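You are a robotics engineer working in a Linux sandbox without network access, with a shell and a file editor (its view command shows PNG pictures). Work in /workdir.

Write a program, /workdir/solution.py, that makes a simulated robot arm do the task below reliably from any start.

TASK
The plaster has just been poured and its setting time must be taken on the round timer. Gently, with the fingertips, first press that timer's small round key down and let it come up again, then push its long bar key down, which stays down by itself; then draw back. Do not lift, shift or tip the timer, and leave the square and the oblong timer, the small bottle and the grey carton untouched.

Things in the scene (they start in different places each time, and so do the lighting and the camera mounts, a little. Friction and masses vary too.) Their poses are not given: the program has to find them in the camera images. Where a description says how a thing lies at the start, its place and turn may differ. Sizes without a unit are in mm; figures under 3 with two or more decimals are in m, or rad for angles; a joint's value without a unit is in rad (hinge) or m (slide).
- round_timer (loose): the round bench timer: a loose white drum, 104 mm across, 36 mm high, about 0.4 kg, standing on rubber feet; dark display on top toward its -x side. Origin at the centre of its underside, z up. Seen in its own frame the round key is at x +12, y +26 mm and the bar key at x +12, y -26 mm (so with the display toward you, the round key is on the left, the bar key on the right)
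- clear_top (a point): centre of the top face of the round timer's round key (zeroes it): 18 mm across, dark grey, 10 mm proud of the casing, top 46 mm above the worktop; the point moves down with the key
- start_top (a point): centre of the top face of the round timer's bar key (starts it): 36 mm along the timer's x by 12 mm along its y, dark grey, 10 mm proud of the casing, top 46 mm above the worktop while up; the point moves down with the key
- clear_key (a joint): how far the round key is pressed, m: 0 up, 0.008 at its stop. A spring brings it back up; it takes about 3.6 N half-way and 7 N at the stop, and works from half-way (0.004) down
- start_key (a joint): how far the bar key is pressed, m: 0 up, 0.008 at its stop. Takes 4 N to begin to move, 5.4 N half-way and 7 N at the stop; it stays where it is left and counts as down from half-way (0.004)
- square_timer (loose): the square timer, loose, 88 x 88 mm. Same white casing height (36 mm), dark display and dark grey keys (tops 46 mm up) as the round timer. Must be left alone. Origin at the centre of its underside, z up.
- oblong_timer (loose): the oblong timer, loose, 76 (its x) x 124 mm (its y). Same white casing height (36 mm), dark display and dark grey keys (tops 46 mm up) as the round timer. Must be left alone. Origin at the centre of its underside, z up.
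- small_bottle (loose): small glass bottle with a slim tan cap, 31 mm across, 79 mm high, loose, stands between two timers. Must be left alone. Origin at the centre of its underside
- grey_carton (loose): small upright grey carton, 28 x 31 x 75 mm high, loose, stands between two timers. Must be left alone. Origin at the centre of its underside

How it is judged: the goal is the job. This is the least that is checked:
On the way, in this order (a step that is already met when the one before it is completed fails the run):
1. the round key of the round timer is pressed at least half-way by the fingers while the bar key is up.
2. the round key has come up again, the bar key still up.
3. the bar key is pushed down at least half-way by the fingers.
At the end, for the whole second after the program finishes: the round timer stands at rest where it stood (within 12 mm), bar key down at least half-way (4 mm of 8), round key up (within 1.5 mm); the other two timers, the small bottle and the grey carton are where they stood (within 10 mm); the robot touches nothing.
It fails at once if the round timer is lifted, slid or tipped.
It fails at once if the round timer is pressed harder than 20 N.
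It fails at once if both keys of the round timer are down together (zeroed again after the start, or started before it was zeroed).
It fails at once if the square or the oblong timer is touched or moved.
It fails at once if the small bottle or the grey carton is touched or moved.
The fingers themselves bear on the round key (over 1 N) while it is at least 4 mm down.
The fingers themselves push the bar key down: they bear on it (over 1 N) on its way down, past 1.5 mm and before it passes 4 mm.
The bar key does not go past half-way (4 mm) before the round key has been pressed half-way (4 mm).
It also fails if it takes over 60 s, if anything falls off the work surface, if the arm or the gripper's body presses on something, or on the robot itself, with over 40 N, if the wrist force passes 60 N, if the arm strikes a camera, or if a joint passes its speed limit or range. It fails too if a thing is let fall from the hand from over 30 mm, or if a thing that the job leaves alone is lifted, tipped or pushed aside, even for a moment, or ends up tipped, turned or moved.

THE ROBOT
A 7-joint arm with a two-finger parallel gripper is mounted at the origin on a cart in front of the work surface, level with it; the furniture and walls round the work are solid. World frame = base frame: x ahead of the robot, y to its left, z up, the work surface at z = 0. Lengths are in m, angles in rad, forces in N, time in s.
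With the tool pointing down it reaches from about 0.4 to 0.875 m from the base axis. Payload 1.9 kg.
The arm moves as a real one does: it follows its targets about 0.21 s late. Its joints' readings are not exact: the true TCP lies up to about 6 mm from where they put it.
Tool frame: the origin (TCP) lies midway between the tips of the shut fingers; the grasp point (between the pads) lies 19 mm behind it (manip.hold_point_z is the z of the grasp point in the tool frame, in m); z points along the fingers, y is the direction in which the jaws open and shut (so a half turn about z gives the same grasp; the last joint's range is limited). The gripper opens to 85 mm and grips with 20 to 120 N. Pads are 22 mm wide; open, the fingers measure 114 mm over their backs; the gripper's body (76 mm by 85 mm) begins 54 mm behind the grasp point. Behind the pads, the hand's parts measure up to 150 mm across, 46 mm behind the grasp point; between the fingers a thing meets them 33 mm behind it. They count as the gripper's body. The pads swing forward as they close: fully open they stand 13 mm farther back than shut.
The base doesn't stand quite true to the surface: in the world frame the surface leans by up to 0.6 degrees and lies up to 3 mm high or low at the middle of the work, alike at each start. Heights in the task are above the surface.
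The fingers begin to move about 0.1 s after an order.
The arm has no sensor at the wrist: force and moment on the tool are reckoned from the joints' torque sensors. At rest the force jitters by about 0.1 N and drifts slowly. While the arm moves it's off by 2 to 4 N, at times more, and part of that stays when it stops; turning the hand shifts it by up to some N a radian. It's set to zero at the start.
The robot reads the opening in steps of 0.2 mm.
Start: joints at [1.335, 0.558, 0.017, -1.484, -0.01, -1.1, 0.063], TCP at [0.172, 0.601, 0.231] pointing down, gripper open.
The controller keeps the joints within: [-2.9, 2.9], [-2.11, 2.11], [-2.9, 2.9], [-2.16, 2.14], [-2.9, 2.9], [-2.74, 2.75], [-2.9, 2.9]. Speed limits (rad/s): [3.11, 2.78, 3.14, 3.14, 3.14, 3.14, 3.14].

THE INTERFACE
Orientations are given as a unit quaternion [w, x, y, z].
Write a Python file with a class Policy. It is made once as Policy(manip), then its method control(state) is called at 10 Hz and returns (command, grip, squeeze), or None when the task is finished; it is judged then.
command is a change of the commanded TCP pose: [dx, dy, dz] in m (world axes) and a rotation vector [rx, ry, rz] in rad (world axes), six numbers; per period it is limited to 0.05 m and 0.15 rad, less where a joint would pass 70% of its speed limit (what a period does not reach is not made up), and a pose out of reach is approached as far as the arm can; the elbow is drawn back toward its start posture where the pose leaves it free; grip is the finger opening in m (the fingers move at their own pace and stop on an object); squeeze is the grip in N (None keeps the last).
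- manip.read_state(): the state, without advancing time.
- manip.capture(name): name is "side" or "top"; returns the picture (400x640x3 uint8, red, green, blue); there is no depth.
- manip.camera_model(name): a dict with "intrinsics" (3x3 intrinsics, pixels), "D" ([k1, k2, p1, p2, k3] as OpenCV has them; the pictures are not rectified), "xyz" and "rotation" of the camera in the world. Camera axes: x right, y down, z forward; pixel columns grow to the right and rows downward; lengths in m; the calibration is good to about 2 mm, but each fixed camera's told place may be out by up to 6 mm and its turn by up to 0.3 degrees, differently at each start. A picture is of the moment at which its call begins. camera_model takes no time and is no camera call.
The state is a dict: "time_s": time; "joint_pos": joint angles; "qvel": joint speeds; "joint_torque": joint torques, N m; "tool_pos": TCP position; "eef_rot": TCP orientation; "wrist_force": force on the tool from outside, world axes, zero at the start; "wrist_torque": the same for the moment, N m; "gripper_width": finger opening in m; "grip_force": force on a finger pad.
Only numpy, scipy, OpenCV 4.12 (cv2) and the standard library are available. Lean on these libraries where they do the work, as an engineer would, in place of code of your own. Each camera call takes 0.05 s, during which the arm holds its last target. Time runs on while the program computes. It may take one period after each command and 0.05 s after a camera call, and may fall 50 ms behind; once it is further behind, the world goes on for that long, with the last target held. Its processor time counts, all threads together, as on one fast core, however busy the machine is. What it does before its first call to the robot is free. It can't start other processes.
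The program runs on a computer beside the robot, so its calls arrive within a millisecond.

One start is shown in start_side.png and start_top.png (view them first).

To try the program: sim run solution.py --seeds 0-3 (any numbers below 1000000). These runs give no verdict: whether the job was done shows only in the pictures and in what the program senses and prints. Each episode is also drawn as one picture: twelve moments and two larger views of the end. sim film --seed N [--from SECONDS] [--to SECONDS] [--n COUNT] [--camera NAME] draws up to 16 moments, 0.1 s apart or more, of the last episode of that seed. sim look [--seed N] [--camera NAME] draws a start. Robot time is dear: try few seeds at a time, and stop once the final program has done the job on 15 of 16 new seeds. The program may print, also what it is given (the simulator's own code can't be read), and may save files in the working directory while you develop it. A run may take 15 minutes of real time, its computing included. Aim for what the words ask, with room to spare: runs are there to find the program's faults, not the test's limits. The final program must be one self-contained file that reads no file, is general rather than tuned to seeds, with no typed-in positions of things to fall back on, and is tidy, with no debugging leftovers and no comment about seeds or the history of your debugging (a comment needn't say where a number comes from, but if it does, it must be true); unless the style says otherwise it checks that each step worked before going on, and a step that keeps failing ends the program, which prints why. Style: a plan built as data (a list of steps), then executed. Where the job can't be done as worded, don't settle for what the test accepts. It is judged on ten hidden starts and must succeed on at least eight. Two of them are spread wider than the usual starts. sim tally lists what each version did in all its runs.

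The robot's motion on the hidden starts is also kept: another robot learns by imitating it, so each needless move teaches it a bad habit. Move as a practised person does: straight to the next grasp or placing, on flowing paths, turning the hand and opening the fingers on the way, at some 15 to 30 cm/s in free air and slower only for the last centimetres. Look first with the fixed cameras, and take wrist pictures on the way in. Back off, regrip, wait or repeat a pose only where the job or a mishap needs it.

View /workdir/start_side.png

View /workdir/start_top.png

```bash
cd /workdir; ls -la; sim --help; sim run --help; sim look --help; sim film --help; python3 -V; nproc
```

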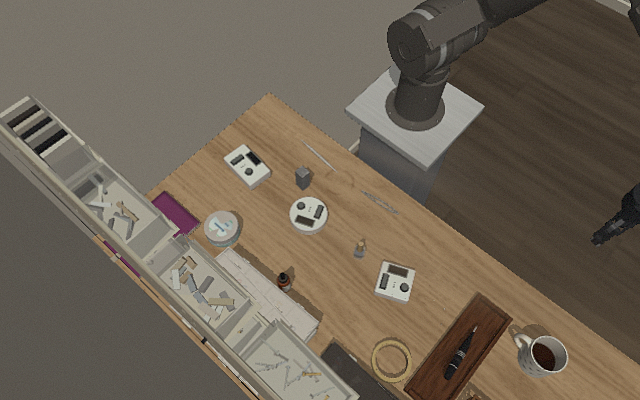

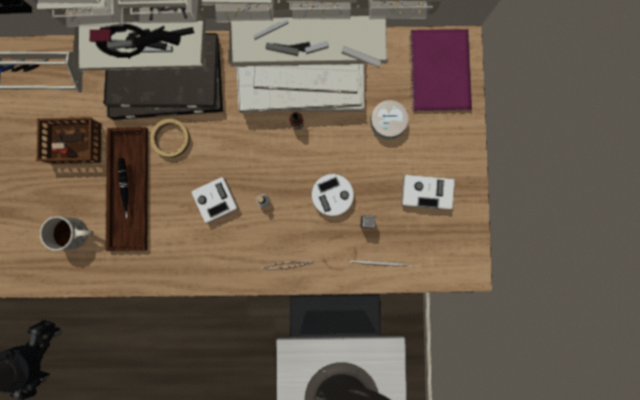

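```text
total 752
drwxr-xr-x  3 agent agent   4096 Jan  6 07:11 .
drwxr-xr-x 23 root  root    4096 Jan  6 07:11 ..
drwxr-xr-x  2 agent agent   4096 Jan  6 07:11 pics
-rw-r--r--  1 agent agent 445565 Jan  1  1970 start_side.png
-rw-r--r--  1 agent agent 309244 Jan  1  1970 start_top.png
usage: sim [-h] {run,look,film,tally} ...

positional arguments:
  {run,look,film,tally}

options:
  -h, --help            show this help message and exit
usage: sim run [-h] [--seeds SEEDS] [--film] program

positional arguments:
  program

options:
  -h, --help     show this help message and exit
  --seeds SEEDS
  --film
usage: sim look [-h] [--seed SEED] [--camera CAMERA]

options:
  -h, --help       show this help message and exit
  --seed SEED
  --camera CAMERA
usage: sim film [-h] [--seed SEED] [--from START] [--to STOP] [--n N]
                [--camera CAMERA]

options:
  -h, --help       show this help message and exit
  --seed SEED
  --from START
  --to STOP
  --n N
  --camera CAMERA
Python 3.13.15
4
```

```bash
cd /workdir; mkdir -p data; cat > probe.py <<'E'
import numpy as np, pickle, time, os
class Policy:
    def __init__(s, m):
        s.m=m
        d={}
        for c in ('top','side'):
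            d[c]=[m.capture(c) for _ in range(3)]
            d[c+'_m']=m.camera_model(c)
            print(d[c+'_m'])
        d['state']=m.read_state(); print(d['state'], m.hold_point_z, dir(m))
        pickle.dump(d,open('/workdir/data/%d.pkl'%time.time_ns(),'wb'))
    def control(s,st): return None
E
sim run probe.py --seeds 0-1; ls data pics; sim look --seed 2
```

```text
seed 0: ran (1.6 s)
  peaks (forces smoothed over 0.04 s; joint_speed as a share of its limit): {'wrist_N': 0.08, 'joint_speed': 0.0}
  printed:
    {'intrinsics': array([[549.46209309,   0.        , 319.31718261],
           [  0.        , 549.46209309, 198.34125574],
           [  0.        ,   0.        ,   1.        ]]), 'D': array([-0.04618837,  0.        ,  0.        ,  0.        ,  0.        ]), 'xyz': array([0.42407152, 0.05468158, 1.37177057]), 'rotation': array([-0.01945813,  0.70778808, -0.70579172,  0.02270364])}
    {'intrinsics': array([[499.37723648,   0.        , 319.970016  ],
           [  0.        , 499.37723648, 205.24434232],
           [  0.        ,   0.        ,   1.        ]]), 'D': array([0.04717359, 0.        , 0.        , 0.        , 0.        ]), 'xyz': array([0.91137994, 0.45065502, 1.22712628]), 'rotation': array([-0.08961971,  0.3773614 ,  0.89481954, -0.22105354])}
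    {'time_s': 0.3, 'joint_pos': array([ 1.33519447,  0.55747002,  0.01738962, -1.48482839, -0.01020451,
           -1.09960112,  0.06259988]), 'qvel': array([ 7.61146187e-04,  3.89584619e-04, -6.06401848e-05, -1.17448878e-03,
           -1.94804900e-04,  1.48791123e-03,  2.53145313e-04]), 'joint_torque': array([-4.63145043e-02, -7.20528199e+01, -2.47271490e+00,  2.16236633e+01,
           -7.72066125e-01,  1.61565206e-01,  2.64945158e-02]), 'tool_pos': array([0.17187009, 0.60066136, 0.23128267]), 'eef_rot': array([ 2.97307143e-05,  7.98497646e-01,  6.01997918e-01, -1.17700649e-04]), 'wrist_force': array([-0.29483799, -0.3861212 , -0.12234528]), 'wrist_torque': array([-0.07230965,  0.0456519 ,  0.01763413]), 'grip_force': 0.0, 'gripper_width': 0.08547} -0.0187 ['Unreachable', '__class__', '__delattr__', '__dict__', '__dir__', '__doc__', '__eq__', '__format__', '__ge__', '__getattribute__', '__getstate__', '__gt__', '__hash__', '__init__', '__init_subclass__', '__le__', '__lt__', '__module__', '__ne__', '__new__', '__reduce__', '__reduce_ex__', '__repr__', '__setattr__', '__sizeof__', '__str__', '__subclasshook__', '__weakref__', 'camera_model', 'capture', 'hold_point_z', 'read_state']
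seed 1: ran (1.6 s)
  peaks (forces smoothed over 0.04 s; joint_speed as a share of its limit): {'wrist_N': 0.08, 'joint_speed': 0.0}
  printed:
    {'intrinsics': array([[549.46209309,   0.        , 319.31718261],
           [  0.        , 549.46209309, 198.34125574],
           [  0.        ,   0.        ,   1.        ]]), 'D': array([-0.04618837,  0.        ,  0.        ,  0.        ,  0.        ]), 'xyz': array([0.42385217, 0.04397679, 1.3673206 ]), 'rotation': array([ 0.00910872, -0.70018427,  0.7137307 , -0.01573236])}
    {'intrinsics': array([[499.37723648,   0.        , 319.970016  ],
           [  0.        , 499.37723648, 205.24434232],
           [  0.        ,   0.        ,   1.        ]]), 'D': array([0.04717359, 0.        , 0.        , 0.        , 0.        ]), 'xyz': array([0.9289393 , 0.45572036, 1.25033024]), 'rotation': array([-0.09024032,  0.38048593,  0.89328989, -0.22163105])}
    {'time_s': 0.3, 'joint_pos': array([ 1.33519839,  0.55746655,  0.01739069, -1.48483098, -0.01020882,
           -1.09960299,  0.06259783]), 'qvel': array([ 4.27785696e-05, -7.55422598e-05,  2.93650785e-04,  1.18843861e-04,
           -3.76817412e-04,  1.87049022e-03,  7.49624529e-04]), 'joint_torque': array([-1.68019584e-01, -7.21826740e+01, -2.59471771e+00,  2.14663143e+01,
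           -7.76266313e-01,  3.69151745e-02,  2.45821437e-02]), 'tool_pos': array([0.17186804, 0.60066049, 0.23128406]), 'eef_rot': array([ 3.13117356e-05,  7.98494981e-01,  6.02001454e-01, -1.16988565e-04]), 'wrist_force': array([-0.33935552,  0.03251938, -0.30008192]), 'wrist_torque': array([-0.01817782,  0.01936336,  0.01985366]), 'grip_force': 0.0, 'gripper_width': 0.08547} -0.0187 ['Unreachable', '__class__', '__delattr__', '__dict__', '__dir__', '__doc__', '__eq__', '__format__', '__ge__', '__getattribute__', '__getstate__', '__gt__', '__hash__', '__init__', '__init_subclass__', '__le__', '__lt__', '__module__', '__ne__', '__new__', '__reduce__', '__reduce_ex__', '__repr__', '__setattr__', '__sizeof__', '__str__', '__subclasshook__', '__weakref__', 'camera_model', 'capture', 'hold_point_z', 'read_state']
2 run
data:
1799219515073757097.pkl
1799219515137996693.pkl

pics:
picture: /workdir/pics/look_1.png
```

```bash
cd /workdir; sim run probe.py --seeds 2-15 | grep -c ran; cat > view.py <<'E'
import pickle,glob,cv2,numpy as np
fs=sorted(glob.glob('data/*.pkl'))
for c in('top','side'):
    ims=[pickle.load(open(f,'rb'))[c][0] for f in fs]
    ims=[i[60:330,130:530] for i in ims]
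    g=np.vstack([np.hstack(ims[i:i+4]) for i in range(0,16,4)])
    cv2.imwrite(c+'_all.png',g[...,::-1])
E
python3 view.py
```

View /workdir/top_all.png

View /workdir/side_all.png

```text
14
```

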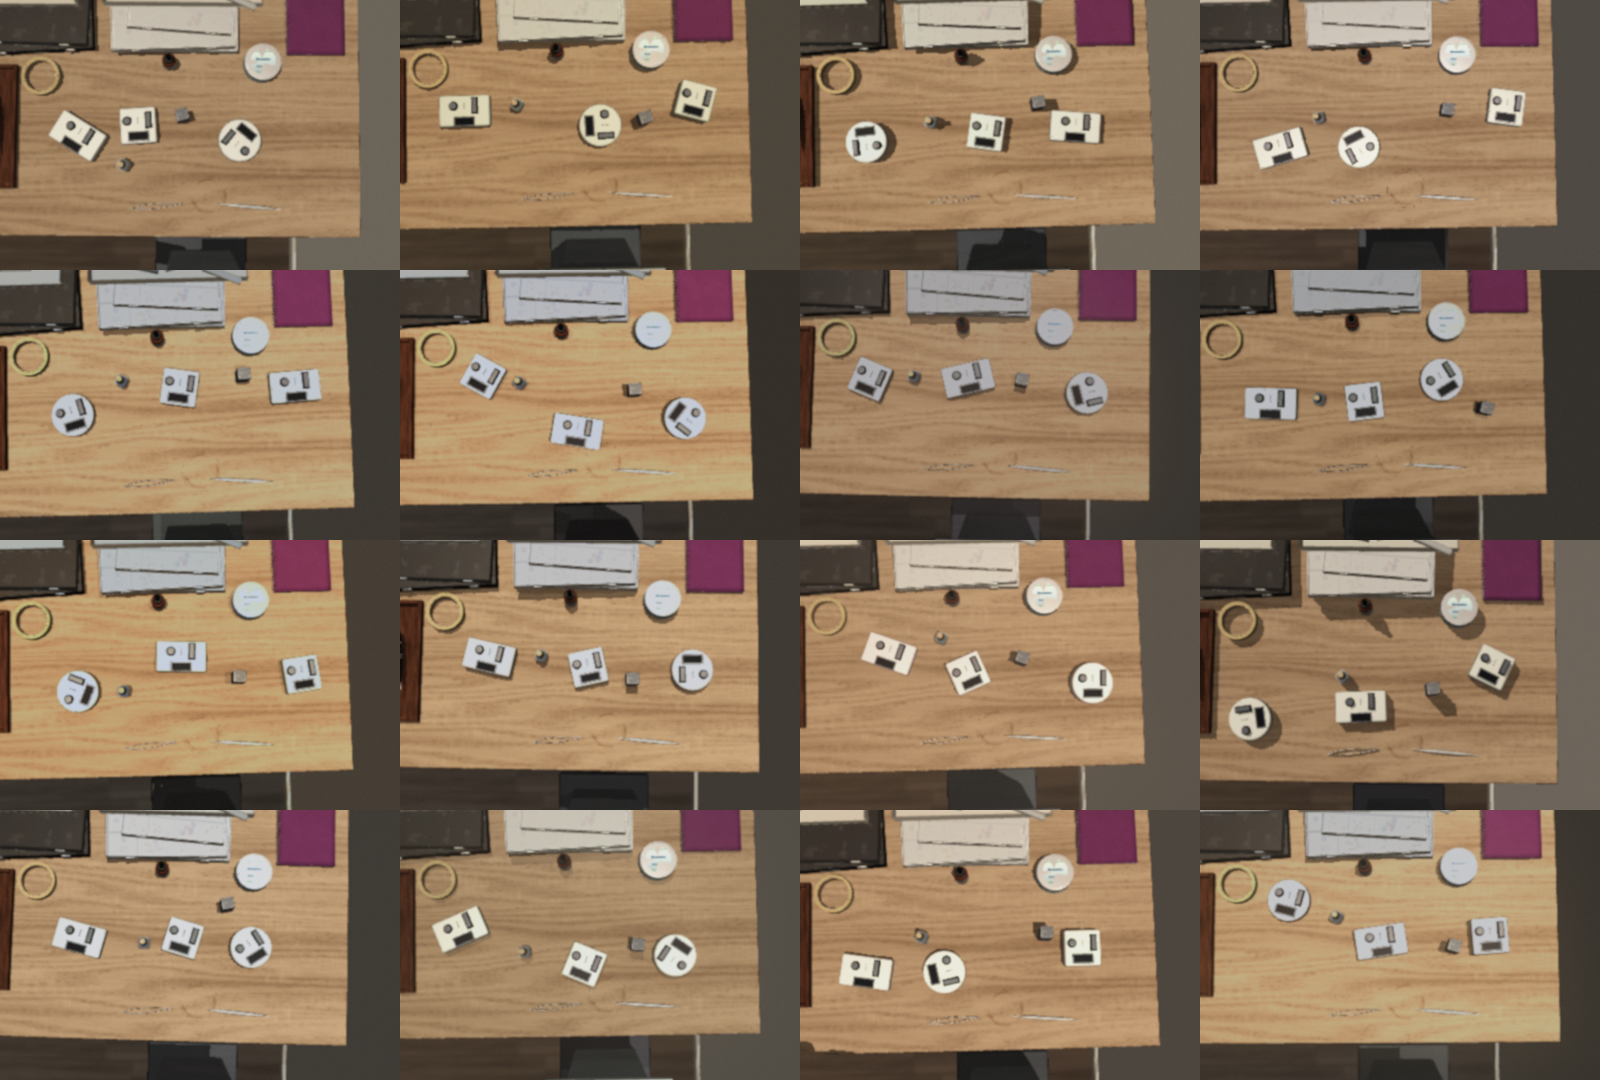

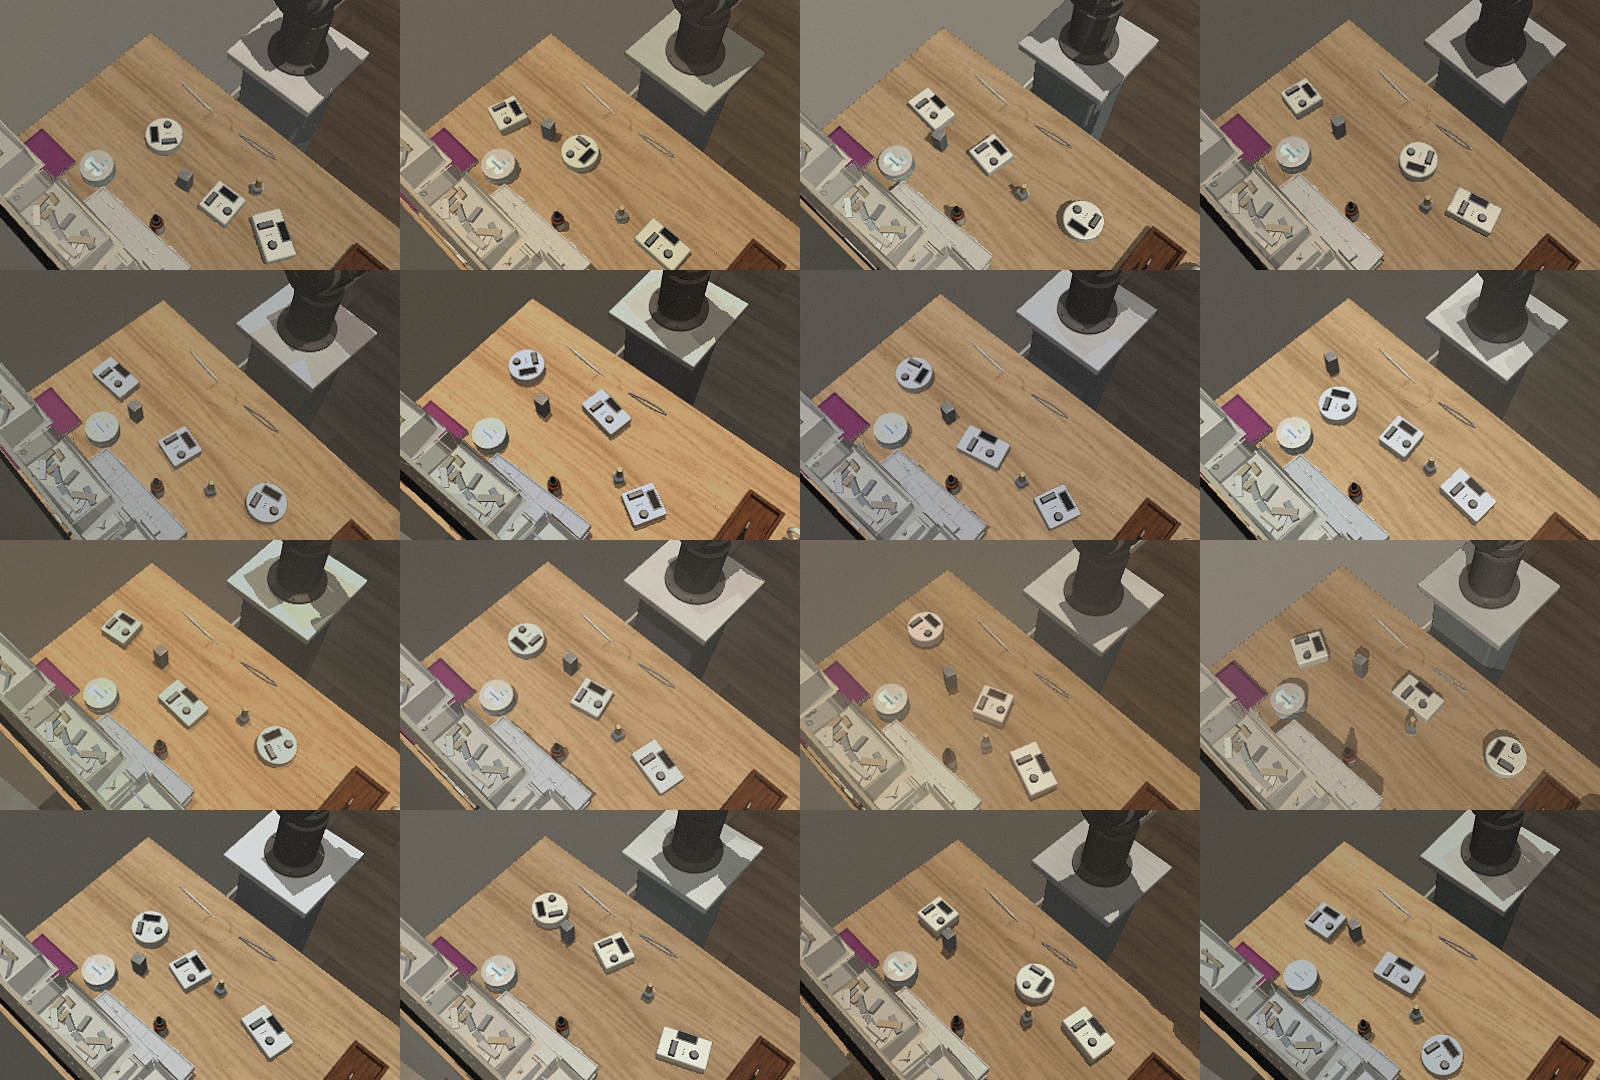

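```bash
cd /workdir; cat > common.py <<'E'
import pickle,glob,cv2,numpy as np
from scipy.spatial.transform import Rotation as Ro
def load(): return [pickle.load(open(f,'rb')) for f in sorted(glob.glob('data/*.pkl'))]
def proj(m,P):
    R=Ro.from_quat(np.roll(m['rotation'],-1)).as_matrix()
    q=(P-m['xyz'])@R; u=q[...,:2]/q[...,2:]
    u=u*(1+m['D'][0]*(u**2).sum(-1,keepdims=True))
    K=m['intrinsics']; return u*[K[0,0],K[1,1]]+K[:2,2]
def rect(im,m,c,yaw,half,res,z,interp=cv2.INTER_CUBIC):
    a=np.arange(-half,half+1e-9,res); X,Y=np.meshgrid(a,-a)
    P=np.stack([c[0]+X*np.cos(yaw)-Y*np.sin(yaw),c[1]+X*np.sin(yaw)+Y*np.cos(yaw),X*0+z],-1)
    u=proj(m,P).astype(np.float32)
    return cv2.remap(im,u[...,0],u[...,1],interp)
E
cat > v2.py <<'E'
from common import *
D=load()
def back(m,px,z):
    R=Ro.from_quat(np.roll(m['rotation'],-1)).as_matrix()
    u=cv2.undistortPoints(np.array([[px]],float),m['intrinsics'],m['D'])[0,0]
    d=R@[*u,1]; return m['xyz']+d*(z-m['xyz'][2])/d[2]
rows=[]
pts={0:(240,141),1:(200,125),10:(292,142),11:(50,178)}
for c in('top','side'):
  r=[]
  for i,p in pts.items():
    d=D[i]; C=back(d['top_m'],(p[0]+130,p[1]+60),.036); print(C)
    r.append(rect(np.mean(d[c],0).astype(np.uint8),d[c+'_m'],C,0,.075,.0004,.036))
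  rows.append(np.hstack(r))
cv2.imwrite('v.png',np.vstack(rows)[...,::-1])
print([np.std(D[0][c][0].astype(float)-D[0][c][1]) for c in('top','side')])
E
python3 v2.py
```

View /workdir/v.png

```text
[ 0.49770939 -0.07486284  0.036     ]
[0.50242656 0.00450076 0.036     ]
[ 0.46889747 -0.24022611  0.036     ]
[0.40540945 0.37388158 0.036     ]
[ 0.49770939 -0.07486284  0.036     ]
[0.50242656 0.00450076 0.036     ]
[ 0.46889747 -0.24022611  0.036     ]
[0.40540945 0.37388158 0.036     ]
[np.float64(1.283872858084758), np.float64(3.6672236493146713)]
```

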